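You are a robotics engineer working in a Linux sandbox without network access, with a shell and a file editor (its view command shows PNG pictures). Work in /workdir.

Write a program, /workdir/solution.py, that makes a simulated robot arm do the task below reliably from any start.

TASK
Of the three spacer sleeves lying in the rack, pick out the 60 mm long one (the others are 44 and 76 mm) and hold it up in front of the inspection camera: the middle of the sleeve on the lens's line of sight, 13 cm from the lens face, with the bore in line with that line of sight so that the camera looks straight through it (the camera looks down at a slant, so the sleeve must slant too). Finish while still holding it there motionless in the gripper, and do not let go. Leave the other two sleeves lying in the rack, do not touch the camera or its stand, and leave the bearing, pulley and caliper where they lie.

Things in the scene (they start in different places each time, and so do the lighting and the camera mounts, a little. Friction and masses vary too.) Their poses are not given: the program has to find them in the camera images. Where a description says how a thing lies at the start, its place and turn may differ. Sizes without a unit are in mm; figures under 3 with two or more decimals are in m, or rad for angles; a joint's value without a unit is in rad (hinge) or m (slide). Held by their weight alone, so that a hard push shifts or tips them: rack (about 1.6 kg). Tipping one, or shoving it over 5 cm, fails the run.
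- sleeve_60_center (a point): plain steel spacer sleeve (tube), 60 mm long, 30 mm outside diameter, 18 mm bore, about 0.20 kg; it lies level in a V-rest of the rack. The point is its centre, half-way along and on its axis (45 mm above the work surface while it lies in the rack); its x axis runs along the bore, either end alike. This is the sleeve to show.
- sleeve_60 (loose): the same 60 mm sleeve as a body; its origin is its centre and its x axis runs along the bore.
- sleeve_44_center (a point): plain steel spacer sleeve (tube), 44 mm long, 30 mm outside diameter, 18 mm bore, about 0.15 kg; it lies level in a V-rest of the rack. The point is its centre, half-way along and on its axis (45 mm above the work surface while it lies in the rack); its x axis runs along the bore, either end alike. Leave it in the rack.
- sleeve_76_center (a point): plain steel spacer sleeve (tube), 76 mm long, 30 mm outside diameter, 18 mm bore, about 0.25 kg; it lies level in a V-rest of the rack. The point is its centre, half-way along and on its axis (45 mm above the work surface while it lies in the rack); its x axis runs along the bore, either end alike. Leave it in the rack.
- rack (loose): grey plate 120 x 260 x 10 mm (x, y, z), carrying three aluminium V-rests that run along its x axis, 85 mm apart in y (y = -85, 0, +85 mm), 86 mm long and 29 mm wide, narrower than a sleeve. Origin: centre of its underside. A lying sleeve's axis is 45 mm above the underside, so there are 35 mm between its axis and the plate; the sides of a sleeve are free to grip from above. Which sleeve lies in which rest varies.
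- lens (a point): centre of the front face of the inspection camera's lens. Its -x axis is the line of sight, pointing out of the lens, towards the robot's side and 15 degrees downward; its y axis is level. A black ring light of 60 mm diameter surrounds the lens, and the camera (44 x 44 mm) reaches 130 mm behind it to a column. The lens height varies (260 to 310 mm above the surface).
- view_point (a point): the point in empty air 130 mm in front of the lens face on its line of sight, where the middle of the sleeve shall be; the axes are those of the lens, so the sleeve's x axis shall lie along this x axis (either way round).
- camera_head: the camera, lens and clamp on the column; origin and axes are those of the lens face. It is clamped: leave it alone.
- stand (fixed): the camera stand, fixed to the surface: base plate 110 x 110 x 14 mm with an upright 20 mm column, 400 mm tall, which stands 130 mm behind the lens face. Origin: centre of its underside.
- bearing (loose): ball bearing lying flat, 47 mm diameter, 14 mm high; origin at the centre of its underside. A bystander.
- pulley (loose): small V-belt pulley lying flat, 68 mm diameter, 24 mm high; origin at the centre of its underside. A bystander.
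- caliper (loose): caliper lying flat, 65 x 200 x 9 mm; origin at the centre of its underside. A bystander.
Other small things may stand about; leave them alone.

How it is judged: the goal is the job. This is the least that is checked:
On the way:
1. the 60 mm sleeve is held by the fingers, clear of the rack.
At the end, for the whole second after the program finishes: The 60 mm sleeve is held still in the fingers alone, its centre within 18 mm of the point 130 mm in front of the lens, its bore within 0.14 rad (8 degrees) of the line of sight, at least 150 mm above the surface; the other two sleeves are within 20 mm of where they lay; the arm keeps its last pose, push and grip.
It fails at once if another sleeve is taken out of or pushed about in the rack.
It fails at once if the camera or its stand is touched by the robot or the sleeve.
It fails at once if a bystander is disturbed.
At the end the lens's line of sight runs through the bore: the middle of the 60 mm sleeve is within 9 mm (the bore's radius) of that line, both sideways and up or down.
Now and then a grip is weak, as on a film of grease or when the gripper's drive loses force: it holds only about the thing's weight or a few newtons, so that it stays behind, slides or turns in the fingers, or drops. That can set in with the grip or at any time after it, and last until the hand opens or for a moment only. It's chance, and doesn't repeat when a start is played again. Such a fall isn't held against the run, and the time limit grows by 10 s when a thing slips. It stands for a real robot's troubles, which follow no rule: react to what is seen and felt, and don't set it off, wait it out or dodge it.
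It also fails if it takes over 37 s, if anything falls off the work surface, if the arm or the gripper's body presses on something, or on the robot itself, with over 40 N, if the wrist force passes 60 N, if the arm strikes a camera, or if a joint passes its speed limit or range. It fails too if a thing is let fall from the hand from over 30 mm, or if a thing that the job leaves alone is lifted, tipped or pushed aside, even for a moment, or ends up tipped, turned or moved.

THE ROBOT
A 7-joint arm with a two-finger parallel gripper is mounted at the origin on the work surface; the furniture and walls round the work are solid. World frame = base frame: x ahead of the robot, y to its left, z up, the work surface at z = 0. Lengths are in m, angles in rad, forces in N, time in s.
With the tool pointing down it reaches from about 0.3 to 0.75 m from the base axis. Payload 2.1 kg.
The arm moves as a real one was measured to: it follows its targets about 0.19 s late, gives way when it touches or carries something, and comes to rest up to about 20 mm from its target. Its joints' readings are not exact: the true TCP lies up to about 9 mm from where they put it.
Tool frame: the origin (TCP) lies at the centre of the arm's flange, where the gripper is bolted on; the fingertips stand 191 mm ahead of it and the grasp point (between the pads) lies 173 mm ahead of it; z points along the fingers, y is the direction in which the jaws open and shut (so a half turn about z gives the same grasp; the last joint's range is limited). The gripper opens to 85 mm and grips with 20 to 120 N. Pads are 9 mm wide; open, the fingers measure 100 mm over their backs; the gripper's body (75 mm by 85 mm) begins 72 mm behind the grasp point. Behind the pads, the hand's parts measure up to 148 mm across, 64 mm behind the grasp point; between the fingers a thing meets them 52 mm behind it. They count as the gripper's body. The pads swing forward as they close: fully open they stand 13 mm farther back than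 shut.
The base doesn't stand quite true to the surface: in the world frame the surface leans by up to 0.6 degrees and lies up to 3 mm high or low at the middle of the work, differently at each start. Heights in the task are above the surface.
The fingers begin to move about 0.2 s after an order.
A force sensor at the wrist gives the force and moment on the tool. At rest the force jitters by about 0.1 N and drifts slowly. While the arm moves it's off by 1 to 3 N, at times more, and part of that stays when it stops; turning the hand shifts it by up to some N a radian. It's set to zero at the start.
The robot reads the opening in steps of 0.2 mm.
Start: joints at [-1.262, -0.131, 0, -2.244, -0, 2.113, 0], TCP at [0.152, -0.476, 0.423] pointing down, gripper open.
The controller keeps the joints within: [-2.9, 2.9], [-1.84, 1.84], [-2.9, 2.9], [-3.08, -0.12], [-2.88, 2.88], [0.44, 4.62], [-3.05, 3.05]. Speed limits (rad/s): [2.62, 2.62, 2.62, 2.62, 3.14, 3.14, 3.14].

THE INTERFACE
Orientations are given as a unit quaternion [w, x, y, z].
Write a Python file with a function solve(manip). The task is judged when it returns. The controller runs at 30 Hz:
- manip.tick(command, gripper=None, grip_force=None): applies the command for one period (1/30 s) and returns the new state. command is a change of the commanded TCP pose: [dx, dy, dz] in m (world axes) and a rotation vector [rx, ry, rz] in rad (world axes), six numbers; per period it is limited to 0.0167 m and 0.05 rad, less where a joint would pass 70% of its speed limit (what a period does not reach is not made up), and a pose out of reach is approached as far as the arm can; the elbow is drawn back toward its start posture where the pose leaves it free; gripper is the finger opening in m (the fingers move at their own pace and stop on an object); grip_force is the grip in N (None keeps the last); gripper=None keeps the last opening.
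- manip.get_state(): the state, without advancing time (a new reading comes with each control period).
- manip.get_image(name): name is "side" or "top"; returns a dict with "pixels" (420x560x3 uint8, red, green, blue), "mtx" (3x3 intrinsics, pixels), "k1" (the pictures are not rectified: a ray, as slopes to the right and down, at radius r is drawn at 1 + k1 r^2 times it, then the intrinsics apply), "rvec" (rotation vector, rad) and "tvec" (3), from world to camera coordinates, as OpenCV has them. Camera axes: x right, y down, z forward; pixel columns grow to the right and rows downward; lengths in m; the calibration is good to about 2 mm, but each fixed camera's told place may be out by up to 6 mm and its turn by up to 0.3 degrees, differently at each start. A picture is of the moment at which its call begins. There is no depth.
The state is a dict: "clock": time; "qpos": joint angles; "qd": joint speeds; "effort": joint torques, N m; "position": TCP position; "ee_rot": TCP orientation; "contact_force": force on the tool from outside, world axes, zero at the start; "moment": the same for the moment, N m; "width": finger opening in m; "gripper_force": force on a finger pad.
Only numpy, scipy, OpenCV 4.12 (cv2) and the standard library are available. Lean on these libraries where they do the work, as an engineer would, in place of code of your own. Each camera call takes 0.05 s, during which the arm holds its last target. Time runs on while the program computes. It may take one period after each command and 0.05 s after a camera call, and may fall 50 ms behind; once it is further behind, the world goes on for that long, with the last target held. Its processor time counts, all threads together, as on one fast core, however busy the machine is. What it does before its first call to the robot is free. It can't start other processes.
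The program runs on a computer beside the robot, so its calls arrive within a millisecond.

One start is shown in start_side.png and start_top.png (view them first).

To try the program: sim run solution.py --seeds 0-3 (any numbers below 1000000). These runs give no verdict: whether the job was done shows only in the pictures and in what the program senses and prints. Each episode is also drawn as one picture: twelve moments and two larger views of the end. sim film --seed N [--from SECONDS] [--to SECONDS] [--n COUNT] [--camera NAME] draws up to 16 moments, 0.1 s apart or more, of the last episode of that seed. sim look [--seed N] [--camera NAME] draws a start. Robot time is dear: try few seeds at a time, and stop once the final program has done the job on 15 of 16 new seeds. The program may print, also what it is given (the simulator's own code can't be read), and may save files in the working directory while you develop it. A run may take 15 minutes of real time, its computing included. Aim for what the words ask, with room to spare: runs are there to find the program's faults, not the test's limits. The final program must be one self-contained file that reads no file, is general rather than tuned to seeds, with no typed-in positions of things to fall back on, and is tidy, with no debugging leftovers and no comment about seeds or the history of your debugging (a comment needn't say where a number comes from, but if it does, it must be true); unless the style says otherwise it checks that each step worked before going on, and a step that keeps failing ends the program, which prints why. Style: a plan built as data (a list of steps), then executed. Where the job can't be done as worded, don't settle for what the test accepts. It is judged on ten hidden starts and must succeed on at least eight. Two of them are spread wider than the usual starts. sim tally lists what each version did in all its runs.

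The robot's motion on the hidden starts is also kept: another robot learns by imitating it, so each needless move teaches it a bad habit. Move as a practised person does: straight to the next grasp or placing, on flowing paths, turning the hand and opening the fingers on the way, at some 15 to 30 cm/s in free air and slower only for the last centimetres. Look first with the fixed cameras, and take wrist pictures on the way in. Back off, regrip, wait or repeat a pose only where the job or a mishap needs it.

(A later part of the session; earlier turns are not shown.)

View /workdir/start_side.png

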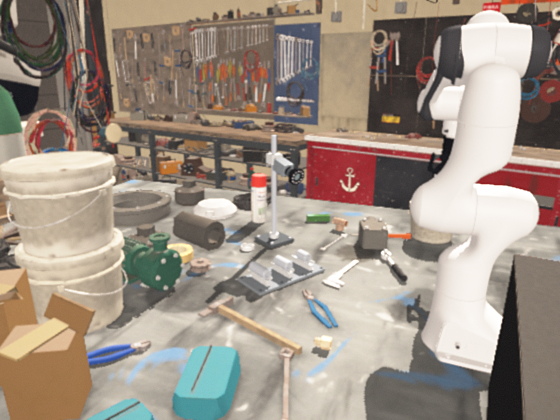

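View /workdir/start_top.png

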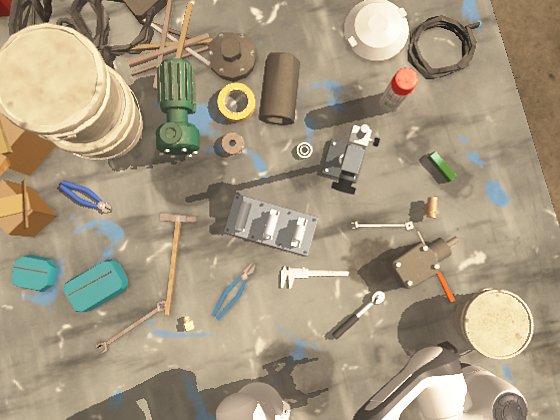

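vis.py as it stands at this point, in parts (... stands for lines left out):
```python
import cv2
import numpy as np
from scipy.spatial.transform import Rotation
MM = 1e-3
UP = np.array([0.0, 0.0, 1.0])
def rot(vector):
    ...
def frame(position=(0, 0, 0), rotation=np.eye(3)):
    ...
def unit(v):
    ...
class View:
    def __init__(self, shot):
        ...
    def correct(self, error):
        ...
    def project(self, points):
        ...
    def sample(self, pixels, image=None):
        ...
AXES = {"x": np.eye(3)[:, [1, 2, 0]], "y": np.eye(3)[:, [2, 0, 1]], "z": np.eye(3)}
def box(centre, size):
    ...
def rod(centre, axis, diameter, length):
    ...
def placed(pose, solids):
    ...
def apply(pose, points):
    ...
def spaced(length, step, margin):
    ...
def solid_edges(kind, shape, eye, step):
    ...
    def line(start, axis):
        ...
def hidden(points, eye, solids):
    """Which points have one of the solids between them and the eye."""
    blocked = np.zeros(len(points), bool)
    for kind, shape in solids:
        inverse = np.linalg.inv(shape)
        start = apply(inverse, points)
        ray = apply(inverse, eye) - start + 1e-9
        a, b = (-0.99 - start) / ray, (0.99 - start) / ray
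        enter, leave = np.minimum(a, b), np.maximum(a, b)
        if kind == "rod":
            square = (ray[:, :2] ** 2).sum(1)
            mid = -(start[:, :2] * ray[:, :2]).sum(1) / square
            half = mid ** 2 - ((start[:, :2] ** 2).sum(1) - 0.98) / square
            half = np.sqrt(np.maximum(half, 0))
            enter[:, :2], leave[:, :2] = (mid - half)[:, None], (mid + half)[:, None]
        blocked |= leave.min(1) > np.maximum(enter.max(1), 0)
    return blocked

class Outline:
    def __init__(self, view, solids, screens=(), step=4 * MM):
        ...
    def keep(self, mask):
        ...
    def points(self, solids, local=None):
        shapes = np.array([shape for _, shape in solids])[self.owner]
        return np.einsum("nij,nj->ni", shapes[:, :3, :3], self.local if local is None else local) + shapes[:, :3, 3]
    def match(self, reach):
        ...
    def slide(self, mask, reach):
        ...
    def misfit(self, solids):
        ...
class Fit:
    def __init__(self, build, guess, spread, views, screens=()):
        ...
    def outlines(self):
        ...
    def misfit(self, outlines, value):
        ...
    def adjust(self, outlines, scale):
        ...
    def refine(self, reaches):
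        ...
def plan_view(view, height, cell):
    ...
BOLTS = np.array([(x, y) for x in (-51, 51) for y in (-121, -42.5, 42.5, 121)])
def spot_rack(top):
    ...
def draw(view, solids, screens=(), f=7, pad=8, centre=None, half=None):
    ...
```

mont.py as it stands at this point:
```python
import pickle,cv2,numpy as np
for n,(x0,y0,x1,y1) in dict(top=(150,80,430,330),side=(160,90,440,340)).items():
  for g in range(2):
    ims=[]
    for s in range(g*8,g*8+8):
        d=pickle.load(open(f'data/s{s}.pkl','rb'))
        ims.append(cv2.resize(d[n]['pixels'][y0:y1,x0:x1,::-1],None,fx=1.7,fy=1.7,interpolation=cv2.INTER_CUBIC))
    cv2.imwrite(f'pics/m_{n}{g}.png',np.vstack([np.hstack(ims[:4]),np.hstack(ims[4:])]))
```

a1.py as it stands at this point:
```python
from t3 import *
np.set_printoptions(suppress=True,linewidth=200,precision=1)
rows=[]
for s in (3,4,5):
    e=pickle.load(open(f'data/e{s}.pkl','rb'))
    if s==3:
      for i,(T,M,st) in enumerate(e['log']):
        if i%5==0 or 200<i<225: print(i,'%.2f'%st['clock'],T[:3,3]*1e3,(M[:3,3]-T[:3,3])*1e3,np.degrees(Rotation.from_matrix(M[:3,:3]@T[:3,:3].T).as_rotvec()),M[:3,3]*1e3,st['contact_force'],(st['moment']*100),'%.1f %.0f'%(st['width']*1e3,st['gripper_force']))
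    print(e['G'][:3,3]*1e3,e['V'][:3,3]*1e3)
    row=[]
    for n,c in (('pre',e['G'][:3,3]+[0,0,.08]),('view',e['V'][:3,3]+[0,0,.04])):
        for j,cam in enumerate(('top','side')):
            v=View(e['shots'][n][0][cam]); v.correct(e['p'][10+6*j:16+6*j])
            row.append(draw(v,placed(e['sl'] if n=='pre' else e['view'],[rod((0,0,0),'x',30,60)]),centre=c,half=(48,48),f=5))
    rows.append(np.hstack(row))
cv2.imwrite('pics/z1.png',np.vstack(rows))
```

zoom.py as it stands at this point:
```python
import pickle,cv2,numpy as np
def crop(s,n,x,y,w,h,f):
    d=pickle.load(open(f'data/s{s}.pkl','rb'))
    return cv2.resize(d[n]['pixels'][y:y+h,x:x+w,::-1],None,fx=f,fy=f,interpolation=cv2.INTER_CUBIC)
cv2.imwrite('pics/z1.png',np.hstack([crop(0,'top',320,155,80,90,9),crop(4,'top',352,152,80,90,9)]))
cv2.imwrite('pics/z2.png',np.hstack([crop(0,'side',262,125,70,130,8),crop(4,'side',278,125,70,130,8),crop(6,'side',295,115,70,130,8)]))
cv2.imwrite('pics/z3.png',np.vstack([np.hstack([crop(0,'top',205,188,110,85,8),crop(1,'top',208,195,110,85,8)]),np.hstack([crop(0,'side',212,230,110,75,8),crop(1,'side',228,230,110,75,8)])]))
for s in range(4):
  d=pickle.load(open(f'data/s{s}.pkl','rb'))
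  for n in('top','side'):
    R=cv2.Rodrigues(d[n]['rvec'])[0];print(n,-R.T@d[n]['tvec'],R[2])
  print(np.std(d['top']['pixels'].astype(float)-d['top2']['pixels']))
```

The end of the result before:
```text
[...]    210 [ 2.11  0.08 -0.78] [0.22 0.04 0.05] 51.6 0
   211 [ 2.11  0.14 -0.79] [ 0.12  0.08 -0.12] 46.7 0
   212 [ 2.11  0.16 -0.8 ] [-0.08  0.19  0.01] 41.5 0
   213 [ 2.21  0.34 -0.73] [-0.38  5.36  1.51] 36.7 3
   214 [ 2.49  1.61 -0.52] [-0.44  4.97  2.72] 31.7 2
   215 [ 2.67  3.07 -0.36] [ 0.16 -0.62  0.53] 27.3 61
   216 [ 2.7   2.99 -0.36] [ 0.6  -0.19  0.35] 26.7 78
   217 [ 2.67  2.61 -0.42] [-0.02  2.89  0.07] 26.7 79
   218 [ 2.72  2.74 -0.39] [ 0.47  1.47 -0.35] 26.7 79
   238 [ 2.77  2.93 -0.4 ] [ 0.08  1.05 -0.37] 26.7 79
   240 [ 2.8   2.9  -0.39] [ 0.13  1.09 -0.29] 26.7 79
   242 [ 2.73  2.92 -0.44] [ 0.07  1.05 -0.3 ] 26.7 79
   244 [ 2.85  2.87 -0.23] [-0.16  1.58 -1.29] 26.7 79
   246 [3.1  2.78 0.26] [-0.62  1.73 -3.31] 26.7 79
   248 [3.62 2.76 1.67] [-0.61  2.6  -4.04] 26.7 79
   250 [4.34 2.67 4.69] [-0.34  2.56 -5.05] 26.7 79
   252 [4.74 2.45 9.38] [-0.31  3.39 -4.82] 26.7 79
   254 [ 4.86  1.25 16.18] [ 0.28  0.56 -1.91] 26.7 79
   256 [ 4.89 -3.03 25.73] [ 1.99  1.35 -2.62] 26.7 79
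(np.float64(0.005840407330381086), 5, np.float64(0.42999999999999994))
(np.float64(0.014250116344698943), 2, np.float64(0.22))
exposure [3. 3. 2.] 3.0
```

```bash
cd /workdir; cat > solution.py <<'E'
"""Pick the 60 mm sleeve out of the rack and hold it on the inspection camera's line of sight.

Everything is located by fitting the edges of box-and-rod models to the two fixed cameras' pictures.
The held sleeve is measured in the same pictures as the lens, so the errors of the cameras and of the
arm drop out of the final alignment. The job itself is the list PLAN at the end of the file.

Poses are 4 x 4 matrices in metres; box() and rod() take millimetres. "Hand" is the tool frame moved to
the grasp point.
"""
from collections import Counter, deque, namedtuple
from itertools import permutations

import cv2
import numpy as np
from scipy.interpolate import BSpline
from scipy.spatial.transform import Rotation

MM, DEG, PERIOD = 1e-3, np.pi / 180, 1 / 30
X, Y, UP = np.eye(3)
CAMERAS = ("top", "side")

# The things, in mm.
LENGTHS, WANTED, DIAMETER, BORE = (44, 60, 76), 60, 30, 18
REST_Y, REST_HEIGHT = (-85, 0, 85), 45
RACK_BOLTS = [(x, y) for x in (-50, 50) for y in (-120, -42.5, 42.5, 120)]

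# The robot and its motion.
GRASP_DEPTH = 0.173        # flange to grasp point
ARM_LAG = 0.19
CRUISE, CAREFUL = 0.28, 0.05
TURN_RATE = 0.9
STRAIGHT = 0.05            # straight run into and out of a grasp
GRASP_RISE = 0.006         # grasp this far above the axis, so that the tips spare the V-rest
CLEARANCE = 0.05           # room sought between the arm and the camera stand
LIGHT_GRIP, FIRM_GRIP = 25, 70
HOLDING = (0.022, 0.034)   # finger openings with a sleeve between the pads


class StepFailed(Exception):
    """A step's check did not pass."""


def require(condition, complaint):
    if not condition:
        raise StepFailed(complaint)


# ---------------------------------------------------------------- geometry

def rot(vector):
    return cv2.Rodrigues(np.asarray(vector, float))[0]


def frame(position=(0, 0, 0), rotation=np.eye(3)):
    pose = np.eye(4)
    pose[:3, :3], pose[:3, 3] = rotation, position
    return pose


def apply(pose, points):
    return points @ pose[:3, :3].T + pose[:3, 3]


def unit(vectors):
    return vectors / np.linalg.norm(vectors, axis=-1, keepdims=True)


def change(start, goal):
    """The shift and rotation vector, in world axes, that take one pose to another."""
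    turn = Rotation.from_matrix(goal[:3, :3] @ start[:3, :3].T).as_rotvec()
    return np.r_[goal[:3, 3] - start[:3, 3], turn]


def changed(pose, step):
    return frame(pose[:3, 3] + step[:3], rot(step[3:]) @ pose[:3, :3])


def axis_angle(a, b):
    """The angle between two poses' x axes, either way round."""
    return np.arccos(min(1.0, abs(a[:3, 0] @ b[:3, 0])))


# ---------------------------------------------------------------- models

Solid = namedtuple("Solid", "round shape")     # shape maps the unit cube or cylinder to its place


def box(centre, size):
    return Solid(False, frame(np.multiply(centre, MM), np.diag(size) * MM / 2))


def rod(centre, axis, diameter, length):
    axes = np.roll(np.eye(3), "xyz".index(axis) + 1, 0)
    return Solid(True, frame(np.multiply(centre, MM), axes * [diameter, diameter, length] * MM / 2))


def placed(pose, solids):
    return [Solid(solid.round, pose @ solid.shape) for solid in solids]


CAMERA = [rod((6.5, 0, 0), "x", 60, 13), rod((0, 0, 0), "x", 23, 0.1), rod((29, 0, 0), "x", 34, 40),
          rod((34.5, 0, 0), "x", 36, 10), box((81, 0, 0), (62, 42.5, 42))]
CLAMP = [box((0, 0, 37), (42, 44, 40)), rod((0, -43.5, 37), "y", 21, 12.5)]    # from the lens's height
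FOOT = [rod((0, 0, 207), "z", 19, 386), rod((0, 0, 23.5), "z", 33.5, 19), box((0, 0, 7), (110, 110, 14)),
        *(rod((x, y, 16.5), "z", 10, 0.1) for x in (-42, 42) for y in (-42, 42))]
HEAD_PARTS = len(CAMERA + CLAMP)
STAND_PARTS = HEAD_PARTS + len(FOOT)
PLATE = [box((0, 0, 5), (120, 260, 10)), *(rod((x, y, 12), "z", 8.5, 0.1) for x, y in RACK_BOLTS)]
FILLED_RESTS = [box((0, y, 35), (86, 30, 50)) for y in REST_Y]
SLEEVE = [rod((0, 0, 0), "x", DIAMETER, WANTED), rod((0, 0, 0), "x", BORE, WANTED + 0.1)]
CLOSED_HAND = [rod((0, 0, -125), "z", 80, 106), rod((0, 0, -260), "z", 100, 170),
               box((0, 0, -62), (40, 125, 36)),
               *(box((0, side * 18.5, -2), (12, 9, 42)) for side in (-1, 1)),
               *(box((0, side * 27, -36), (34, 36, 32)) for side in (-1, 1))]

# Balls (x, y, z, radius) that cover the hand and wrist, and the camera from its lens face back.
HAND_BALLS = MM * np.array([(0, 0, 0, 40), (0, 42, -55, 36), (0, -42, -55, 36), (0, 0, -100, 46),
                            (0, 0, -150, 46), (0, 0, -200, 50), (42, 42, -195, 38), (0, 0, -265, 56),
                            (0, 0, -315, 56)])
CAMERA_BALLS = MM * np.array([(6, 0, 0, 31), (60, 0, 0, 32), (95, 0, 0, 32), (135, 0, 0, 38), (135, -42, 0, 16)])


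def standing(surface, x, y, yaw):
    return surface @ frame((x, y, 0), rot(yaw * UP))


def lens_pose(foot, height):
    return foot @ frame((-0.13, 0, height), rot(-15 * DEG * Y))


def stand_solids(foot, height):
    return placed(lens_pose(foot, height), CAMERA) + placed(foot @ frame(height * UP), CLAMP) + placed(foot, FOOT)


def rest_pose(rack, index):
    return rack @ frame((0, REST_Y[index] * MM, REST_HEIGHT * MM))


# ---------------------------------------------------------------- edge fitting

class View:
    """One picture with its calibration."""

    def __init__(self, shot, error=np.zeros(6)):
        self.mtx, self.k1 = shot["mtx"], shot["k1"]
        self.told_rotation = rot(shot["rvec"])
        self.told_eye = -self.told_rotation.T @ shot["tvec"]
        self.correct(error)
        self.image = shot["pixels"].astype(np.float32)
        self.tensor = edge_tensor(self.image)

    def correct(self, error):
        self.error = error
        self.eye = self.told_eye + error[:3]
        self.rotation = rot(error[3:]) @ self.told_rotation

    def project(self, points):
        local = (points - self.eye) @ self.rotation.T
        ray = local[..., :2] / local[..., 2:]
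        ray = ray * (1 + self.k1 * (ray ** 2).sum(-1, keepdims=True))
        return ray * np.diag(self.mtx)[:2] + self.mtx[:2, 2]

    def plan(self, height, cell):
        """The picture redrawn on a level grid over the arm's reach, and the grid's points."""
        x, y = np.meshgrid(np.arange(0.2, 0.9, cell), np.arange(-0.6, 0.6, cell), indexing="ij")
        grid = np.dstack([x, y, np.full_like(x, height)])
        return sample(self.image, self.project(grid)), grid


def sample(image, pixels, how=cv2.INTER_CUBIC):
    return cv2.remap(image, pixels.astype(np.float32), None, how, borderMode=cv2.BORDER_REPLICATE)


def edge_tensor(image):
    dx, dy = (cv2.Sobel(image, -1, *order, scale=1 / 8) for order in ((1, 0), (0, 1)))
    return cv2.merge([cv2.transform(p, np.full((1, 3), 1 / 3)) for p in (dx * dx, dx * dy, dy * dy)])


def saturate(contrast):
    return contrast / (contrast + 15)


def edge_strength(tensor, nx, ny):
    """From 0 to 1: how clearly there is an edge with the normal (nx, ny)."""
    xx, xy, yy = np.moveaxis(tensor, -1, 0)
    across = np.maximum(xx * nx * nx + 2 * xy * nx * ny + yy * ny * ny, 0)
    return saturate(np.sqrt(across)) * across / (xx + yy + 1)


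def solid_edges(solid, eye, spacing=4 * MM):
    """Points and tangents on the edges that a solid turns to the eye, in its unit shape."""
    eye = apply(np.linalg.inv(solid.shape), eye)
    size = 2 * np.linalg.norm(solid.shape[:3, :3], axis=0)
    axes = np.eye(3)
    lines, points, tangents = [], [np.zeros((0, 3))], [np.zeros((0, 3))]
    if solid.round:
        angle = np.linspace(0, 2 * np.pi, max(8, int(np.pi * size[0] / spacing)), endpoint=False)
        ring = np.c_[np.cos(angle), np.sin(angle), 0 * angle]
        for end in (1, -1):
            seen = ring[(ring @ eye > 1) | (end * eye[2] > 1)]
            points.append(seen + end * UP)
            tangents.append(seen[:, [1, 0, 2]] * [-1, 1, 0])
        away = np.hypot(*eye[:2])
        if away > 1:
            grazing = np.arctan2(eye[1], eye[0]) + np.array([1, -1]) * np.arccos(1 / away)
            lines = [(np.cos(a) * X + np.sin(a) * Y, 2) for a in grazing]
    else:
        lines = [(a * axes[k - 1] + b * axes[k - 2], k) for k in range(3) for a in (1, -1) for b in (1, -1)
                 if a * eye[k - 1] > 1 or b * eye[k - 2] > 1]
    for middle, k in lines:
        span = max(size[k] - 2 * spacing, 0)
        along = np.linspace(-span, span, int(span / spacing) + 1) / size[k]
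        points.append(middle + along[:, None] * axes[k])
        tangents.append(np.tile(axes[k], (len(along), 1)))
    return np.vstack(points), np.vstack(tangents)


def hidden(points, eye, solids):
    """Which points have one of the solids between them and the eye."""
    blocked = np.zeros(len(points), bool)
    for solid in solids:
        inverse = np.linalg.inv(solid.shape)
        start = apply(inverse, points).T
        ray = apply(inverse, eye)[:, None] - start + 1e-9
        middle, half = -start / ray, 0.99 / np.abs(ray)
        if solid.round:
            square = (ray[:2] ** 2).sum(0)
            middle[:2] = -(start[:2] * ray[:2]).sum(0) / square
            half[:2] = np.sqrt(np.maximum(middle[0] ** 2 - ((start[:2] ** 2).sum(0) - 0.98) / square, 0))
        blocked |= (middle + half).min(0) > np.maximum((middle - half).max(0), 0) + 1e-9
    return blocked


class Outline:
    """The visible edge points of some solids in one view, and the picture's edges matched to them."""

    def __init__(self, view, solids, screens=()):
        edges = [solid_edges(solid, view.eye) for solid in solids]
        owner = np.concatenate([np.full(len(points), i) for i, (points, _) in enumerate(edges)])
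        local, tangents = (np.vstack(part) for part in zip(*edges))
        points = self.locate(solids, owner, local)
        pixels = view.project(points)
        along = unit(view.project(self.locate(solids, owner, local + 0.01 * tangents)) - pixels)
        seen = ~hidden(points, view.eye, [*solids, *screens])
        self.view, self.owner, self.local, self.pixels = view, owner[seen], local[seen], pixels[seen]
        self.normal = along[seen, ::-1] * [1, -1]
        self.target, self.weight = np.zeros((2, seen.sum()))

    @staticmethod
    def locate(solids, owner, local):
        shapes = np.array([solid.shape for solid in solids])[owner]
        return np.einsum("nij,nj->ni", shapes[:, :3, :3], local) + shapes[:, :3, 3]

    def slide(self, columns, rows, parts=None):
        """Match the points of some parts as one rigid pattern, shifted by whole pixels; return how well."""
        chosen = np.isin(self.owner, self.owner if parts is None else parts)
        if not chosen.any():
            return 0.0
        shifts = np.mgrid[-columns:columns + 1, -rows:rows + 1].reshape(2, -1).T
        pixels, normal = self.pixels[chosen], self.normal[chosen].astype(np.float32)
        tensor = sample(self.view.tensor, pixels[:, None] + shifts, cv2.INTER_LINEAR)
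        score = edge_strength(tensor, normal[:, :1], normal[:, 1:]).mean(0)
        self.target[chosen] = ((pixels + shifts[score.argmax()]) * normal).sum(1)
        self.weight[chosen] = 0.5
        return score.max()

    def match(self, reach):
        """Match each point to the best edge within some pixels along its normal."""
        if not len(self.pixels):
            return
        offsets = np.arange(-reach - 1, reach + 1.01, 0.25)
        colours = sample(self.view.image, self.pixels[:, None] + offsets[:, None] * self.normal[:, None])
        slope = np.linalg.norm(colours[:, 4:] - colours[:, :-4], axis=2) / np.sqrt(3)
        before, here, after, offsets = slope[:, :-2], slope[:, 1:-1], slope[:, 2:], offsets[3:-3]
        strength = saturate(here) * (here > 5) * (here >= before) * (here > after)
        best = (strength * np.exp(-(offsets / reach) ** 2)).argmax(1)
        self.weight = strength[np.arange(len(best)), best]
        self.target = (self.pixels * self.normal).sum(1) + offsets[best]

    def misfit(self, solids):
        return (self.view.project(self.locate(solids, self.owner, self.local)) * self.normal).sum(1) - self.target


class Fit:
    """Robust least-squares fit of the solids build(value) to pictures, with a prior of guess and spread."""

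    def __init__(self, build, guess, spread, views, screens=()):
        self.build, self.views, self.screens = build, views, screens
        self.guess, self.spread = np.array(guess, float), np.array(spread, float)
        self.value = self.guess
        self.support = 0.0     # the share of the model's edges found, in the worse view

    def outlines(self):
        solids = self.build(self.value)
        return [Outline(view, solids, self.screens) for view in self.views]

    def adjust(self, outlines, tolerance):
        """Move the model onto matched edges, discounting those further off than the tolerance in pixels."""
        def misfit(value):
            solids = self.build(value)
            return np.concatenate([outline.misfit(solids) for outline in outlines])

        weight = np.concatenate([outline.weight for outline in outlines])
        residual = misfit(self.value)
        jacobian = np.array([misfit(self.value + 1e-3 * d) - residual for d in np.diag(self.spread)]).T / 1e-3
        step = np.zeros(len(self.value))
        for _ in range(6):
            weighted = jacobian.T * weight / (1 + ((residual + jacobian @ step) / tolerance) ** 2) ** 2
            step = -np.linalg.solve(weighted @ jacobian + np.eye(len(step)),
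                                    weighted @ residual + (self.value - self.guess) / self.spread)
        self.value = self.value + step * self.spread

    def refine(self, *reaches):
        for reach in reaches:
            outlines = self.outlines()
            for outline in outlines:
                outline.match(reach)
            self.adjust(outlines, 0.4 * reach)
        solids = self.build(self.value)
        self.support = min(((np.abs(o.misfit(solids)) < 0.6) & (o.weight > 0)).sum() / max(len(o.weight), 1)
                           for o in outlines)
        return self


def peaks(scores, count, radius):
    """The indices (layer, row, column) of the best well-separated peaks in a stack of score maps."""
    scores = np.array(scores)
    for _ in range(count):
        k, i, j = np.unravel_index(scores.argmax(), scores.shape)
        scores[:, max(i - radius, 0):i + radius + 1, max(j - radius, 0):j + radius + 1] = -np.inf
        yield k, i, j


# ---------------------------------------------------------------- finding things

Scene = namedtuple("Scene", "views surface rack lens stand_balls")


def spot_rack(top):
    """The rack's rough (x, y, yaw), from the pattern of its dark bolts."""
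    cell, pad = 2.5 * MM, 56
    image, grid = top.plan(0.012, cell)
    disc = cv2.getStructuringElement(cv2.MORPH_ELLIPSE, (7, 7))
    dots = cv2.morphologyEx(np.log(image.mean(2).clip(0) + 20), cv2.MORPH_BLACKHAT, disc)
    dots = cv2.GaussianBlur(dots, None, 0.8)
    padded = np.pad(np.clip(dots - cv2.blur(dots, (9, 9)), 0, 0.2), pad)
    found = []
    for yaw in np.arange(-90, 90) * DEG:
        shifts = np.rint(RACK_BOLTS @ rot(yaw * UP)[:2, :2].T * MM / cell).astype(int) + pad
        score = sum(padded[i:i + dots.shape[0], j:j + dots.shape[1]] for i, j in shifts)
        _, best, _, (j, i) = cv2.minMaxLoc(score)
        found.append((best, *grid[i, j, :2], yaw))
    return max(found)[1:]


def spot_stand(top, side):
    """The stand's rough (x, y, yaw, lens height): the black T of ring light and barrel that fits best."""
    image, grid = top.plan(0.305, 5 * MM)
    grey = np.sqrt(image.mean(2).clip(0, 200))
    u, v = np.mgrid[-100:101:5, -100:101:5]
    yaws, scores = np.arange(-88, 89, 8) * DEG, []
    for yaw in yaws:
        x, y = u * np.cos(yaw) + v * np.sin(yaw) + 60, np.abs(v * np.cos(yaw) - u * np.sin(yaw))
        black = (x > -6) & (((x < 8) & (y < 30)) | ((x < 40) & (y < 17)))
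        light = ~black & (x > -22) & (((x < 45) & (y < 42)) | ((x < 150) & (y < 21)))
        scores.append(cv2.filter2D(grey, -1, np.float32(light / light.sum() - black / black.sum())))

    def build(p):
        return stand_solids(standing(np.eye(4), *p[:3]), p[3])

    found = []
    for k, i, j in peaks(scores, 4, 10):
        column = grid[i, j] + rot(yaws[k] * UP) @ (0.07 * X)
        fit = Fit(lambda p: build(p)[:HEAD_PARTS], [*column[:2], yaws[k], 0.285], [0.01, 0.01, 0.1, 0.02], [top])
        fit.refine(3, 2, 2)
        seen = Outline(side, build(fit.value)).slide(6, 14, range(HEAD_PARTS))
        found.append((fit.support + seen, *fit.value))
    return max(found)[1:]


def fit_scene(top, side):
    """Fit the surface's lean, the rack, the stand and both cameras' errors together."""
    def unpack(p):
        top.correct(p[10:16])
        side.correct(p[16:22])
        surface = frame((0.5, 0, p[0]), rot((p[1], p[2], 0))) @ frame((-0.5, 0, 0))
        return surface, standing(surface, *p[3:6]), standing(surface, *p[6:9]), p[9]

    def build(p):
        _, rack, foot, height = unpack(p)
        return stand_solids(foot, height) + placed(rack, PLATE)

    rack = spot_rack(top)
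    guess = [0, 0, 0, *rack, *spot_stand(top, side), *np.zeros(12)]
    spread = [1.5 * MM, 0.3 * DEG, 0.3 * DEG, 0.02, 0.02, 0.1, 0.02, 0.02, 0.1, 0.03]
    spread += ([3 * MM] * 3 + [0.15 * DEG] * 3) * 2
    fit = Fit(build, guess, spread, [top, side], placed(standing(np.eye(4), *rack), FILLED_RESTS))
    outlines = fit.outlines()
    for outline, rows in zip(outlines, (6, 15)):
        outline.slide(7, rows, range(HEAD_PARTS))
        outline.slide(7, 7, range(HEAD_PARTS, STAND_PARTS))
        outline.slide(7, 7, range(STAND_PARTS, STAND_PARTS + len(PLATE)))
    fit.adjust(outlines, 5)
    fit.refine(2.5, 2, 1.5, 1.5)
    require(fit.support > 0.55, "the rack and the camera stand are not clearly seen")

    surface, rack, foot, height = unpack(fit.value)
    lens = lens_pose(foot, height)
    column = np.array([(0, 0, z, 0.02) for z in np.arange(0.02, 0.4, 0.025)])
    balls = [np.c_[apply(pose, b[:, :3]), b[:, 3]] for pose, b in ((lens, CAMERA_BALLS), (foot, column))]
    return Scene([top, side], surface, rack, lens, np.vstack(balls))


def length_in_rest(views, rack, index, play):
    """For each sleeve length: (score, offset in mm) of such a sleeve lying in a rest, off centre by up to play.

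    A sleeve looks the same all along its axis, so its surface changes at its ends and not between them.
    """
    rest, half = rest_pose(rack, index), 70
    neighbours = placed(rack, [rod((0, y, REST_HEIGHT), "x", DIAMETER, max(LENGTHS))
                               for y in REST_Y if y != REST_Y[index]])
    changes = 0
    for view in views:
        eye = apply(np.linalg.inv(rest), view.eye)
        x, angle = np.meshgrid(np.arange(-half, half + 1), np.linspace(-50, 50, 9) * DEG, indexing="ij")
        angle = angle + np.arctan2(eye[2], eye[1])
        points = apply(rest, np.dstack([x, DIAMETER / 2 * np.cos(angle), DIAMETER / 2 * np.sin(angle)]) * MM)
        seen = ~hidden(points.reshape(-1, 3), view.eye, neighbours).reshape(x.shape)
        colours = sample(view.image, view.project(points))
        contrast = np.linalg.norm(np.roll(colours, 2, 0) - np.roll(colours, -2, 0), axis=2) / np.sqrt(3)
        changes = changes + (saturate(contrast) * seen).mean(1) / len(views)

    def score(length, offset):
        middle = half + offset
        low, high = middle - length // 2, middle + length // 2
        inside = changes[low + 5:middle - 12].max() + changes[middle + 12:high - 4].max()
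        return changes[low] + changes[high] - inside

    return {length: max((score(length, offset), offset) for offset in range(-play, play + 1)) for length in LENGTHS}


def pick_out(scene):
    """The index of the rest with the wanted sleeve, and that sleeve's pose."""
    rests = [length_in_rest(scene.views, scene.rack, index, 8) for index in range(3)]
    scores = [max(sum(rest[length][0] for rest, length in zip(rests, order))
                  for order in permutations(LENGTHS) if order[index] == WANTED) for index in range(3)]
    second, best = np.argsort(scores)[1:]
    require(scores[best] - scores[second] > 0.08, "the sleeves' lengths cannot be told apart")
    return best, rest_pose(scene.rack, best) @ frame(rests[best][WANTED][1] * MM * X)


def measure_held(views, hand, expected):
    """The sleeve's pose in the hand frame; it may have slid or turned about the jaws' axis."""
    def in_hand(p):
        return frame(p[:3], rot(p[4] * UP) @ rot(p[3] * Y) @ expected[:3, :3])

    def build(p):
        return placed(hand @ in_hand(p), SLEEVE)

    spread = [0.01, 0.006, 0.01, 10 * DEG, 1.5 * DEG]
    tried = []
    for turn in np.arange(-90, 90, 15) * DEG:
        fit = Fit(build, [*expected[:3, 3], turn, 0], spread, views, placed(hand, CLOSED_HAND))
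        outlines = fit.outlines()
        tried.append((sum(outline.slide(8, 8) for outline in outlines), fit, outlines))
    tried.sort(key=lambda entry: -entry[0])
    fits = [Fit(build, [*expected[:3, 3], 0, 0], spread, views, placed(hand, CLOSED_HAND))]
    for _, fit, outlines in tried[:2]:
        fit.adjust(outlines, 4)
        fits.append(fit)
    best = max((fit.refine(2.5, 2, 1.5, 1.5) for fit in fits), key=lambda fit: fit.support)
    return in_hand(best.value) if best.support > 0.35 else None


def spot_fallen(views, scene, rest):
    """The pose of a sleeve lying where there was none at the start, or None."""
    cell = 3 * MM
    (now, grid), (then, _) = (top.plan(0.025, cell) for top in (views[0], scene.views[0]))
    tensor, novel = edge_tensor(now), edge_tensor(now - then)
    u, v = np.mgrid[-12:13, -12:13] * cell / MM
    yaws = np.arange(-90, 90, 15) * DEG
    edges = [np.float32(np.minimum(*(edge_strength(t, -np.cos(yaw), np.sin(yaw)) for t in (tensor, novel))))
             for yaw in yaws]
    scores = []
    for k, yaw in enumerate(yaws):
        x, y = u * np.cos(yaw) + v * np.sin(yaw), v * np.cos(yaw) - u * np.sin(yaw)
        rims = [(edges[k], (np.abs(y - side * DIAMETER / 2) < 2.5) & (np.abs(x) < 27)) for side in (-1, 1)]
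        rims += [(edges[k - len(yaws) // 2], (np.abs(x - end * WANTED / 2) < 2.5) & (np.abs(y) < 12)) for end in (-1, 1)]
        scores.append(sum(np.sqrt(cv2.filter2D(e, -1, np.float32(m / m.sum())).clip(0)) for e, m in rims))

    def pose(p):
        return frame(p[:3], rot(p[3] * UP) @ rot(p[4] * Y))

    others = [rest_pose(scene.rack, index)[:3, 3] for index in range(3) if index != rest]
    fits = []
    for k, i, j in peaks(scores, 5, 5):
        ray = views[0].eye - grid[i, j]
        for height in np.array([15, 25, 45]) * MM:
            centre = grid[i, j] + ray / ray[2] * (height + apply(scene.surface, grid[i, j] * [1, 1, 0])[2] - 0.025)
            fit = Fit(lambda p: placed(pose(p), SLEEVE), [*centre, yaws[k], 0], [0.01, 0.01, 0.006, 0.2, 0.1], views)
            fit.refine(2.5, 2, 1.5)
            if min(np.linalg.norm(fit.value[:3] - other) for other in others) > 0.022:
                fits.append(fit)
    best = max(fits, key=lambda fit: fit.support, default=None)
    return pose(best.value) if best and best.support > 0.4 else None


# ---------------------------------------------------------------- planning the motion

def wrist_centre(hand):
    """Roughly where the forearm ends: beside the tool's axis, on the base's side."""
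    along = hand[:3, 2]
    behind = hand[:3, 3] - 0.28 * along
    inward = SHOULDER - behind
    return behind + 0.088 * unit(inward - (inward @ along) * along)


SHOULDER = 0.333 * UP


def reach_margin(hand):
    """How far the wrist is from folding up against the shoulder, or from full stretch."""
    distance = np.linalg.norm(wrist_centre(hand) - SHOULDER)
    return min(distance - 0.205, 0.71 - distance)


def clearance(hand, scene):
    """The gap between the hand or wrist and the camera stand."""
    centres = np.vstack([apply(hand, HAND_BALLS[:, :3]), wrist_centre(hand)])
    radii = np.r_[HAND_BALLS[:, 3], 0.07]
    distance = np.linalg.norm(centres[:, None] - scene.stand_balls[:, :3], axis=2)
    return (distance - radii[:, None] - scene.stand_balls[:, 3]).min()


def view_point(scene):
    return scene.lens @ frame(-0.13 * X)


def hand_at_view(scene, in_hand):
    """The hand pose, jaws level, that puts a sleeve held at in_hand on the view point."""
    axis = in_hand[:3, 0] * np.sign(in_hand[0, 0])
    across = unit(Y - axis[1] * axis)
    upright = frame(in_hand[:3, 3], np.c_[axis, -across, np.cross(across, axis)])
    return view_point(scene) @ np.linalg.inv(upright)


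def choose_grasp(scene, sleeve):
    """The hand pose on a lying sleeve.

    Leaning the hand back shows the held sleeve to the top camera and keeps the wrist away from the stand;
    too much lean folds the arm up at the view point.
    """
    axis = sleeve[:3, 0] * np.sign(sleeve[:2, 0] @ sleeve[:2, 3])
    across = unit(np.cross(axis, UP))
    square = frame(sleeve[:3, 3], np.c_[axis, across, np.cross(axis, across)])

    def merit(hand):
        shown = hand_at_view(scene, np.linalg.inv(hand) @ sleeve)
        room = min(clearance(hand @ frame(-back * UP), scene) for back in (0, STRAIGHT / 2, STRAIGHT))
        return min(room, reach_margin(hand), reach_margin(shown) + 0.01, CLEARANCE)

    leans = sorted(range(-6, 33, 2), key=lambda lean: abs(lean - 14))
    hand = max((square @ frame(rotation=rot(lean * DEG * Y)) @ frame(-GRASP_RISE * UP) for lean in leans), key=merit)
    require(merit(hand) > 0.005, "there is no room to grasp the sleeve")
    return hand


def route(scene, start, goal, leaving=False, entering=False):
    """Hand poses, one a period, on a smooth curve bowed towards the base as far as the stand requires.

    When leaving or entering a grasp, that end is a slow straight run along the fingers without turning.
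    """
    turn = change(start, goal)[3:]
    head = [start[:3, 3] - start[:3, 2] * back for back in ((0, STRAIGHT / 2, STRAIGHT * 1.4) if leaving else (0,))]
    tail = [goal[:3, 3] - goal[:3, 2] * back for back in ((STRAIGHT * 1.8, STRAIGHT / 2, 0) if entering else (0,))]

    def curve(via):
        corners = np.array([*head, via, *tail])
        knots = np.r_[0, 0, np.linspace(0, 1, len(corners) - 1), 1, 1]
        points = BSpline(knots, corners, 2)(np.linspace(0, 1, 200))
        run = np.r_[0, np.cumsum(np.linalg.norm(np.diff(points, axis=0), axis=1) + 1e-7)]
        straight = min(STRAIGHT, run[-1] / 3)
        turned = np.interp(run, (straight * leaving / 2, run[-1] - straight * entering), (0, 1))
        return points, run, turned * turned * (3 - 2 * turned)

    def pose(point, share):
        return frame(point, rot(turn * share) @ start[:3, :3])

    middle = (head[-1] + tail[0]) / 2
    inward, radius = -unit(middle * [1, 1, 0]), np.hypot(*middle[:2])
    wanted = min(CLEARANCE, clearance(start, scene) - 3 * MM, clearance(goal, scene) - 3 * MM)
    options = []
    for pull in np.arange(0, max(radius - 0.26, 0.01), 0.03):
        points, run, turned = curve(middle + pull * inward)
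        room = min(clearance(pose(p, share), scene) for p, share in zip(points[::8], turned[::8]))
        options.append((room, points, run, turned))
        if room >= wanted:
            break
    room, points, run, turned = max(options, key=lambda option: option[0])
    require(room > 0, "there is no way past the camera stand")

    turning = np.linalg.norm(turn) * np.gradient(turned, run)
    left = run[-1] - run
    speed = np.min([np.full_like(run, CRUISE), TURN_RATE / (turning + 1e-6),
                    np.sqrt(0.02 ** 2 + (0.4 if leaving else 1.0) * run),
                    np.sqrt(0.015 ** 2 + 0.6 * left),
                    CAREFUL + 2.5 * left if entering else np.full_like(run, CRUISE)], axis=0)
    times = np.r_[0, np.cumsum(2 * np.diff(run) / (speed[1:] + speed[:-1]))]
    ticks = np.linspace(0, times[-1], int(times[-1] / PERIOD) + 2)[1:]
    path = np.array([np.interp(ticks, times, column) for column in (*points.T, turned)]).T
    return [pose(row[:3], row[3]) for row in path]


# ---------------------------------------------------------------- the arm

class Arm:
    """Follows hand poses, trimming its commands by the offset at which the arm trails them."""

    def __init__(self, manip):
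        self.manip = manip
        self.read(manip.get_state())
        self.goal = self.hand
        self.command = self.hand @ frame(-GRASP_DEPTH * UP)
        self.trim = np.zeros(6)
        self.history = deque([(-np.inf, self.goal)], maxlen=15)

    def read(self, state):
        self.clock, self.width, self.force = state["clock"], state["width"], state["contact_force"]
        self.pad_force = state["gripper_force"]
        rotation = Rotation.from_quat(np.roll(state["ee_rot"], -1)).as_matrix()
        self.hand = frame(state["position"], rotation) @ frame(GRASP_DEPTH * UP)

    def tick(self, goal=None, trimming=True, **gripper):
        self.goal = self.goal if goal is None else goal
        command = changed(self.goal, self.trim) @ frame(-GRASP_DEPTH * UP)
        self.read(self.manip.tick(change(self.command, command), **gripper))
        self.command = command
        self.history.append((self.clock - PERIOD, self.goal))
        if trimming:
            due = [self.goal_at(self.clock - ARM_LAG + d) for d in (-PERIOD, 0, PERIOD, 2 * PERIOD)]
            error = np.mean([change(self.hand, pose) for pose in due], axis=0)
            cap, limit = np.repeat([0.006, 0.015], 3), np.repeat([0.025, 0.06], 3)
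            self.trim = np.clip(self.trim + 0.08 * np.clip(error, -cap, cap), -limit, limit)

    def goal_at(self, time):
        return next((pose for sent, pose in reversed(self.history) if sent <= time), self.history[0][1])

    def off_goal(self):
        return np.linalg.norm(self.goal[:3, 3] - self.hand[:3, 3])

    def follow(self, poses, within, stop=lambda: False, **gripper):
        """Run through the poses and come to within a distance of the last; False if stop() cut it short."""
        for pose in poses:
            self.tick(pose, **gripper)
            if stop():
                return False
        for _ in range(25):
            before = self.hand[:3, 3]
            self.tick(**gripper)
            if stop():
                return False
            if self.off_goal() < within and np.linalg.norm(self.hand[:3, 3] - before) < 6 * within * PERIOD:
                break
        return True

    def halt(self):
        """Stay where the hand is now."""
        self.tick(self.hand, trimming=False)

    def wait(self, seconds, until=lambda: False, **gripper):
        for _ in range(round(seconds / PERIOD)):
            self.tick(trimming=False, **gripper)
            if until():
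                break

    def holding(self):
        return HOLDING[0] < self.width < HOLDING[1]

    def empty(self):
        return not self.holding()


class Touch:
    """Tells when the hand, in the last part of a move along its fingers, is pushed back."""

    def __init__(self, arm, goal, newtons):
        self.arm, self.goal, self.newtons = arm, goal, newtons
        self.free = arm.force

    def __call__(self):
        if np.linalg.norm(self.arm.hand[:3, 3] - self.goal[:3, 3]) > STRAIGHT:
            self.free = 0.8 * self.free + 0.2 * self.arm.force
            return False
        return (self.free - self.arm.force) @ self.goal[:3, 2] > self.newtons


# ---------------------------------------------------------------- the steps

class Job:
    """What the steps share."""

    def __init__(self, manip):
        self.manip, self.arm = manip, Arm(manip)
        self.scene = None
        self.rest = None        # index of the wanted sleeve's rest
        self.sleeve = None      # where that sleeve last lay
        self.in_hand = None     # its pose in the hand frame
        self.opening = 0.066    # of the fingers on the way in
        self.low = False        # whether the fingers are down among the things

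    def look(self):
        views = [View(self.manip.get_image(name), first.error) for name, first in zip(CAMERAS, self.scene.views)]
        self.arm.read(self.manip.get_state())
        return views

    def route(self, goal, entering=False):
        poses = route(self.scene, self.arm.goal, goal, self.low, entering)
        self.low = entering
        return poses


def survey(job):
    job.scene = fit_scene(*(View(job.manip.get_image(name)) for name in CAMERAS))
    job.rest, job.sleeve = pick_out(job.scene)


def reach(job):
    arm, grasp = job.arm, choose_grasp(job.scene, job.sleeve)
    if not arm.follow(job.route(grasp, entering=True), 2.5 * MM, Touch(arm, grasp, 8), gripper=job.opening):
        arm.halt()
    require(np.linalg.norm(arm.hand[:3, 3] - grasp[:3, 3]) < 7 * MM, "the fingers did not get down round the sleeve")
    job.in_hand = np.linalg.inv(grasp) @ job.sleeve


def grip(job):
    """Close gently; if one finger touches first, move over by half the gap that is left."""
    arm = job.arm
    jaws, free, centred = arm.goal[:3, 1], arm.force, False
    for opening in np.arange(min(job.opening, 0.052), 0, -0.06 * PERIOD):
        arm.tick(trimming=False, gripper=opening, grip_force=LIGHT_GRIP)
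        push, gap = (arm.force - free) @ jaws, arm.width - DIAMETER * MM
        if not centred and abs(push) > 1.5 and gap > 2 * MM:
            arm.goal, centred = frame(np.sign(push) * min(gap / 2, 0.012) * jaws) @ arm.goal, True
        if gap < 0:
            break
    arm.wait(0.5, until=lambda: arm.pad_force > 0.7 * LIGHT_GRIP, gripper=0.0)
    require(arm.holding(), "the fingers did not close on the sleeve")


def carry(job):
    arm = job.arm
    poses = job.route(hand_at_view(job.scene, job.in_hand))
    lift = sum(np.linalg.norm(pose[:3, 3] - arm.goal[:3, 3]) < STRAIGHT for pose in poses)
    for i, pose in enumerate(poses):
        arm.tick(pose, grip_force=LIGHT_GRIP if i < lift else FIRM_GRIP)
        require(arm.holding(), "the sleeve slipped out of the fingers")
    arm.follow([], 3 * MM, arm.empty)
    require(arm.holding(), "the sleeve slipped out of the fingers")


def align(job):
    """Measure the held sleeve against the lens and correct, until it is seen on the line of sight and steady."""
    arm, scene = job.arm, job.scene
    for _ in range(5):
        seen = measure_held(job.look(), arm.hand, job.in_hand)
        arm.tick()
        require(arm.holding(), "the sleeve slipped out of the fingers")
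        require(seen is not None, "the held sleeve is not clearly seen")
        steady = np.linalg.norm(seen[:3, 3] - job.in_hand[:3, 3]) < 2.5 * MM and axis_angle(seen, job.in_hand) < 3 * DEG
        job.in_hand = seen
        error = np.linalg.inv(view_point(scene)) @ arm.hand @ seen
        on_line = np.hypot(*error[1:3, 3]) < 2.5 * MM and abs(error[0, 3]) < 5 * MM
        if steady and on_line and axis_angle(error, np.eye(4)) < 3 * DEG:
            return
        goal = hand_at_view(scene, seen)
        require(np.linalg.norm(seen[:3, 3]) < 0.025 and reach_margin(goal) > 0.01 and clearance(goal, scene) > 0.025,
                "the sleeve has slid or turned too far in the fingers")
        arm.follow(job.route(goal), 1.2 * MM, arm.empty)
    raise StepFailed("the sleeve does not stay on the line of sight")


def put_back(job):
    """Lay a badly held sleeve in its rest, as level as the hand can hold it, to grasp it afresh."""
    arm, rest = job.arm, rest_pose(job.scene.rack, job.rest)
    if arm.empty():
        return
    axis = job.in_hand[:3, 0] * np.sign(job.in_hand[0, 0])
    turn = np.arctan2(axis[2], axis[0])
    lean = np.clip(turn, -10 * DEG, 35 * DEG)
    goal = rest @ frame(rotation=np.diag([1, -1, -1]) @ rot(lean * Y)) @ frame(-job.in_hand[:3, 3])
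    goal = frame(np.sin(abs(turn - lean)) * 0.015 * UP) @ goal
    touch = Touch(arm, goal, 5)
    if not arm.follow(job.route(goal, entering=True), 2 * MM, lambda: arm.empty() or touch()):
        arm.halt()
        job.low = np.linalg.norm(arm.hand[:3, 3] - goal[:3, 3]) < STRAIGHT


def find(job):
    """Open the hand and look for the sleeve: from where the hand is, then with the arm out of the way."""
    arm, scene = job.arm, job.scene
    arm.wait(0.5, gripper=job.opening)
    bearing = np.arctan2(arm.hand[1, 3], arm.hand[0, 3])
    for swing in (None, -0.55, 0.55):
        if swing is not None:
            aside = frame(rotation=rot((bearing + swing) * UP)) @ frame((0.36, 0, 0.2), np.diag([1, -1, -1]))
            arm.follow(job.route(aside), 0.02)
        views = job.look()
        score, offset = length_in_rest(views[1:] if swing is None else views, scene.rack, job.rest, 20)[WANTED]
        if score > 0.3:
            job.sleeve, job.opening = rest_pose(scene.rack, job.rest) @ frame(offset * MM * X), 0.066
            return
        sleeve = spot_fallen(views, scene, job.rest)
        if sleeve is not None:
            job.sleeve, job.opening = sleeve, 0.054
            return
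    raise StepFailed("the sleeve is not to be seen lying anywhere within reach")


Step = namedtuple("Step", "name action then on_failure tries")

PLAN = [
    Step("survey", survey, then="reach", on_failure="survey", tries=3),
    Step("reach", reach, then="grip", on_failure="find", tries=3),
    Step("grip", grip, then="carry", on_failure="find", tries=3),
    Step("carry", carry, then="align", on_failure="find", tries=4),
    Step("align", align, then=None, on_failure="put back", tries=3),
    Step("put back", put_back, then="find", on_failure="put back", tries=1),
    Step("find", find, then="reach", on_failure="find", tries=2),
]


def solve(manip):
    job, steps, failures = Job(manip), {step.name: step for step in PLAN}, Counter()
    step = PLAN[0]
    while step:
        try:
            step.action(job)
            step = steps.get(step.then)
        except StepFailed as failure:
            failures[step.name] += 1
            print(f"{job.arm.clock:.1f} s, {step.name}: {failure}")
            if failures[step.name] == step.tries:
                print(f"Stopped: '{step.name}' keeps failing.")
                return
            step = steps[step.on_failure]
    print(f"{job.arm.clock:.1f} s: holding the {WANTED} mm sleeve on the line of sight.")
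E
cat > off1.py <<'E'
from solution import *
import solution as S,pickle,time,sys,glob,vis
np.set_printoptions(suppress=True,linewidth=200,precision=1)
truth=[0,2,2,1,2,0,2,1,2,1,2,0,2,1,2,0]
def show(view,solids,screens,centre,half=32,f=7):
    o=Outline(view,solids,screens); x0,y0=(view.project(centre)-half).astype(int)
    im=cv2.warpAffine(view.image.clip(0,255).astype(np.uint8)[...,::-1],np.array([[f,0,-x0*f],[0,f,-y0*f]],float),(2*half*f,2*half*f),flags=cv2.INTER_CUBIC)
    for p in o.pixels: cv2.circle(im,tuple(np.rint((p-[x0,y0])*f).astype(int)),1,(0,255,0),-1)
    return im
old=Fit.refine; sup=[]
def ref(self,*a): old(self,*a); sup.append(round(float(self.support),2)); return self
Fit.refine=ref
if __name__=='__main__':
 for s in range(16):
    d=pickle.load(open(f'data/s{s}.pkl','rb')); t=time.time(); sup.clear()
    sc=fit_scene(View(d['top']),View(d['side'])); k,sl=pick_out(sc); t1=time.time()
    start=frame(d['state']['position'],Rotation.from_quat(np.roll(d['state']['ee_rot'],-1)).as_matrix())@frame(.173*UP)
    txt=''
    for kk in range(3):
      sl=rest_pose(sc.rack,kk)
      g=choose_grasp(sc,sl); v=hand_at_view(sc,np.linalg.inv(g)@sl)
      r1=route(sc,start,g,False,True); r2=route(sc,g,v,True)
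      txt+=' | lean %.0f clr %.0f %.0f reach %.0f %.0f T %.1f %.1f'%(np.degrees(np.arccos(-g[2,2])),1e3*min(clearance(p,sc) for p in r1),1e3*min(clearance(p,sc) for p in r2),1e3*reach_margin(v),1e3*min(reach_margin(p) for p in r1+r2),len(r1)/30,len(r2)/30)
    print(s,k==truth[s],sup[-1],'%.2f %.2f'%(t1-t,(time.time()-t1)/3),txt)
 ims=[]
 for s in (3,4,5):
    e=pickle.load(open(f'data/e{s}.pkl','rb')); sc=fit_scene(View(e['d']['top']),View(e['d']['side']))
    sh,st,n=e['shots']['view']; vs=[View(sh[c],v.error) for c,v in zip(CAMERAS,sc.views)]; hand=e['log'][n][1]; sup.clear(); t=time.time()
    ex=np.linalg.inv(e['G'])@e['sl']; m=measure_held(vs,hand,ex); print(sup,time.time()-t,m[:3,3]*1e3,axis_angle(m,ex)/DEG,(np.linalg.inv(view_point(sc))@hand@m)[:3,3]*1e3, np.linalg.norm(wrist_centre(hand)-SHOULDER),st['qpos'][3])
    ims.append(np.vstack([show(v,placed(hand@m,SLEEVE),placed(hand,CLOSED_HAND),hand[:3,3]) for v in vs]))
 cv2.imwrite('pics/z1.png',np.hstack(ims))
E
OMP_NUM_THREADS=1 python off1.py
```

View /workdir/pics/z1.png

```text
0 True 0.78 1.14 0.03  | lean 18 clr 56 56 reach 45 45 T 2.9 1.8 | lean 14 clr 87 67 reach 63 63 T 3.2 2.0 | lean 14 clr 92 67 reach 63 63 T 3.5 2.2
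1 True 0.84 0.98 0.04  | lean 20 clr 52 52 reach 85 77 T 3.0 1.9 | lean 14 clr 97 67 reach 112 85 T 3.1 2.0 | lean 14 clr 169 67 reach 112 50 T 3.2 2.1
2 True 0.73 0.73 0.03  | lean 32 clr 35 35 reach 75 75 T 3.1 1.9 | lean 14 clr 68 67 reach 147 147 T 3.3 2.1 | lean 14 clr 118 67 reach 147 136 T 3.5 2.3
3 True 0.79 0.68 0.03  | lean 14 clr 59 67 reach 69 62 T 3.2 2.2 | lean 14 clr 113 67 reach 69 52 T 3.3 2.3 | lean 14 clr 158 67 reach 69 19 T 3.4 2.5
4 True 0.74 0.81 0.03  | lean 14 clr 124 67 reach 127 103 T 3.0 2.4 | lean 14 clr 160 67 reach 127 86 T 3.3 2.6 | lean 14 clr 185 67 reach 127 69 T 3.5 2.9
5 True 0.76 0.63 0.03  | lean 14 clr 115 67 reach 63 55 T 3.0 2.1 | lean 14 clr 141 67 reach 63 51 T 3.3 2.4 | lean 14 clr 152 67 reach 63 47 T 3.5 2.7
6 True 0.81 0.71 0.04  | lean 14 clr 57 54 reach 90 88 T 2.9 2.2 | lean 14 clr 103 66 reach 90 79 T 3.0 2.4 | lean 14 clr 137 67 reach 90 67 T 3.2 2.6
7 True 0.8 0.95 0.04  | lean 14 clr 63 63 reach 121 106 T 2.8 1.8 | lean 14 clr 97 67 reach 121 82 T 3.0 1.9 | lean 14 clr 159 67 reach 121 61 T 3.2 2.0
8 True 0.71 0.67 0.03  | lean 14 clr 173 67 reach 120 78 T 3.5 2.4 | lean 14 clr 225 67 reach 120 34 T 3.6 2.6 | lean 14 clr 271 67 reach 120 -5 T 3.7 2.8
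9 True 0.83 0.63 0.04  | lean 6 clr 3 24 reach 173 69 T 3.2 2.6 | lean 14 clr 57 67 reach 70 69 T 3.1 2.1 | lean 14 clr 101 67 reach 70 64 T 3.2 2.3
10 True 0.79 0.72 0.04  | lean 14 clr 111 66 reach 104 78 T 2.8 2.3 | lean 14 clr 118 66 reach 104 71 T 3.0 2.6 | lean 14 clr 124 66 reach 104 65 T 3.3 2.8
11 True 0.64 0.69 0.03  | lean 14 clr 162 67 reach 117 88 T 3.2 2.6 | lean 14 clr 174 67 reach 117 75 T 3.4 2.9 | lean 14 clr 183 67 reach 117 60 T 3.6 3.2
12 True 0.78 0.68 0.03  | lean 14 clr 105 67 reach 47 28 T 2.9 2.1 | lean 14 clr 126 67 reach 47 29 T 3.2 2.3 | lean 14 clr 139 67 reach 47 29 T 3.5 2.6
13 True 0.81 0.62 0.03  | lean 14 clr 109 65 reach 180 169 T 3.2 2.5 | lean 14 clr 150 66 reach 180 145 T 3.4 2.7 | lean 14 clr 184 67 reach 180 126 T 3.6 3.0
14 True 0.69 0.78 0.05  | lean 6 clr 30 45 reach 159 63 T 3.2 2.5 | lean 14 clr 62 66 reach 61 52 T 3.1 2.1 | lean 14 clr 118 67 reach 61 36 T 3.2 2.3
15 True 0.81 0.84 0.04  | lean 14 clr 52 53 reach 52 46 T 3.0 2.3 | lean 14 clr 61 57 reach 52 48 T 3.2 2.5 | lean 14 clr 87 63 reach 52 42 T 3.5 2.7
[0.66, 0.48, 0.21] 0.07579421997070312 [ 4.3  0.3 -3.4] 5.6510098954222165 [ 5.  -2.7  3.2] 0.26988871168162204 -2.8602507897973113
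[0.55, 0.44, 0.62] 0.06758832931518555 [-1.  -0.9 -9.1] 52.20941563676553 [-2.8  0.3  7.8] 0.327307512209133 -2.6806059502300936
[0.58, 0.45, 0.33] 0.06983709335327148 [ 1.1  0.5 -4.8] 0.31294785278716036 [ 0.8 -1.2  4.2] 0.2642148162463538 -2.8764356347267075
```

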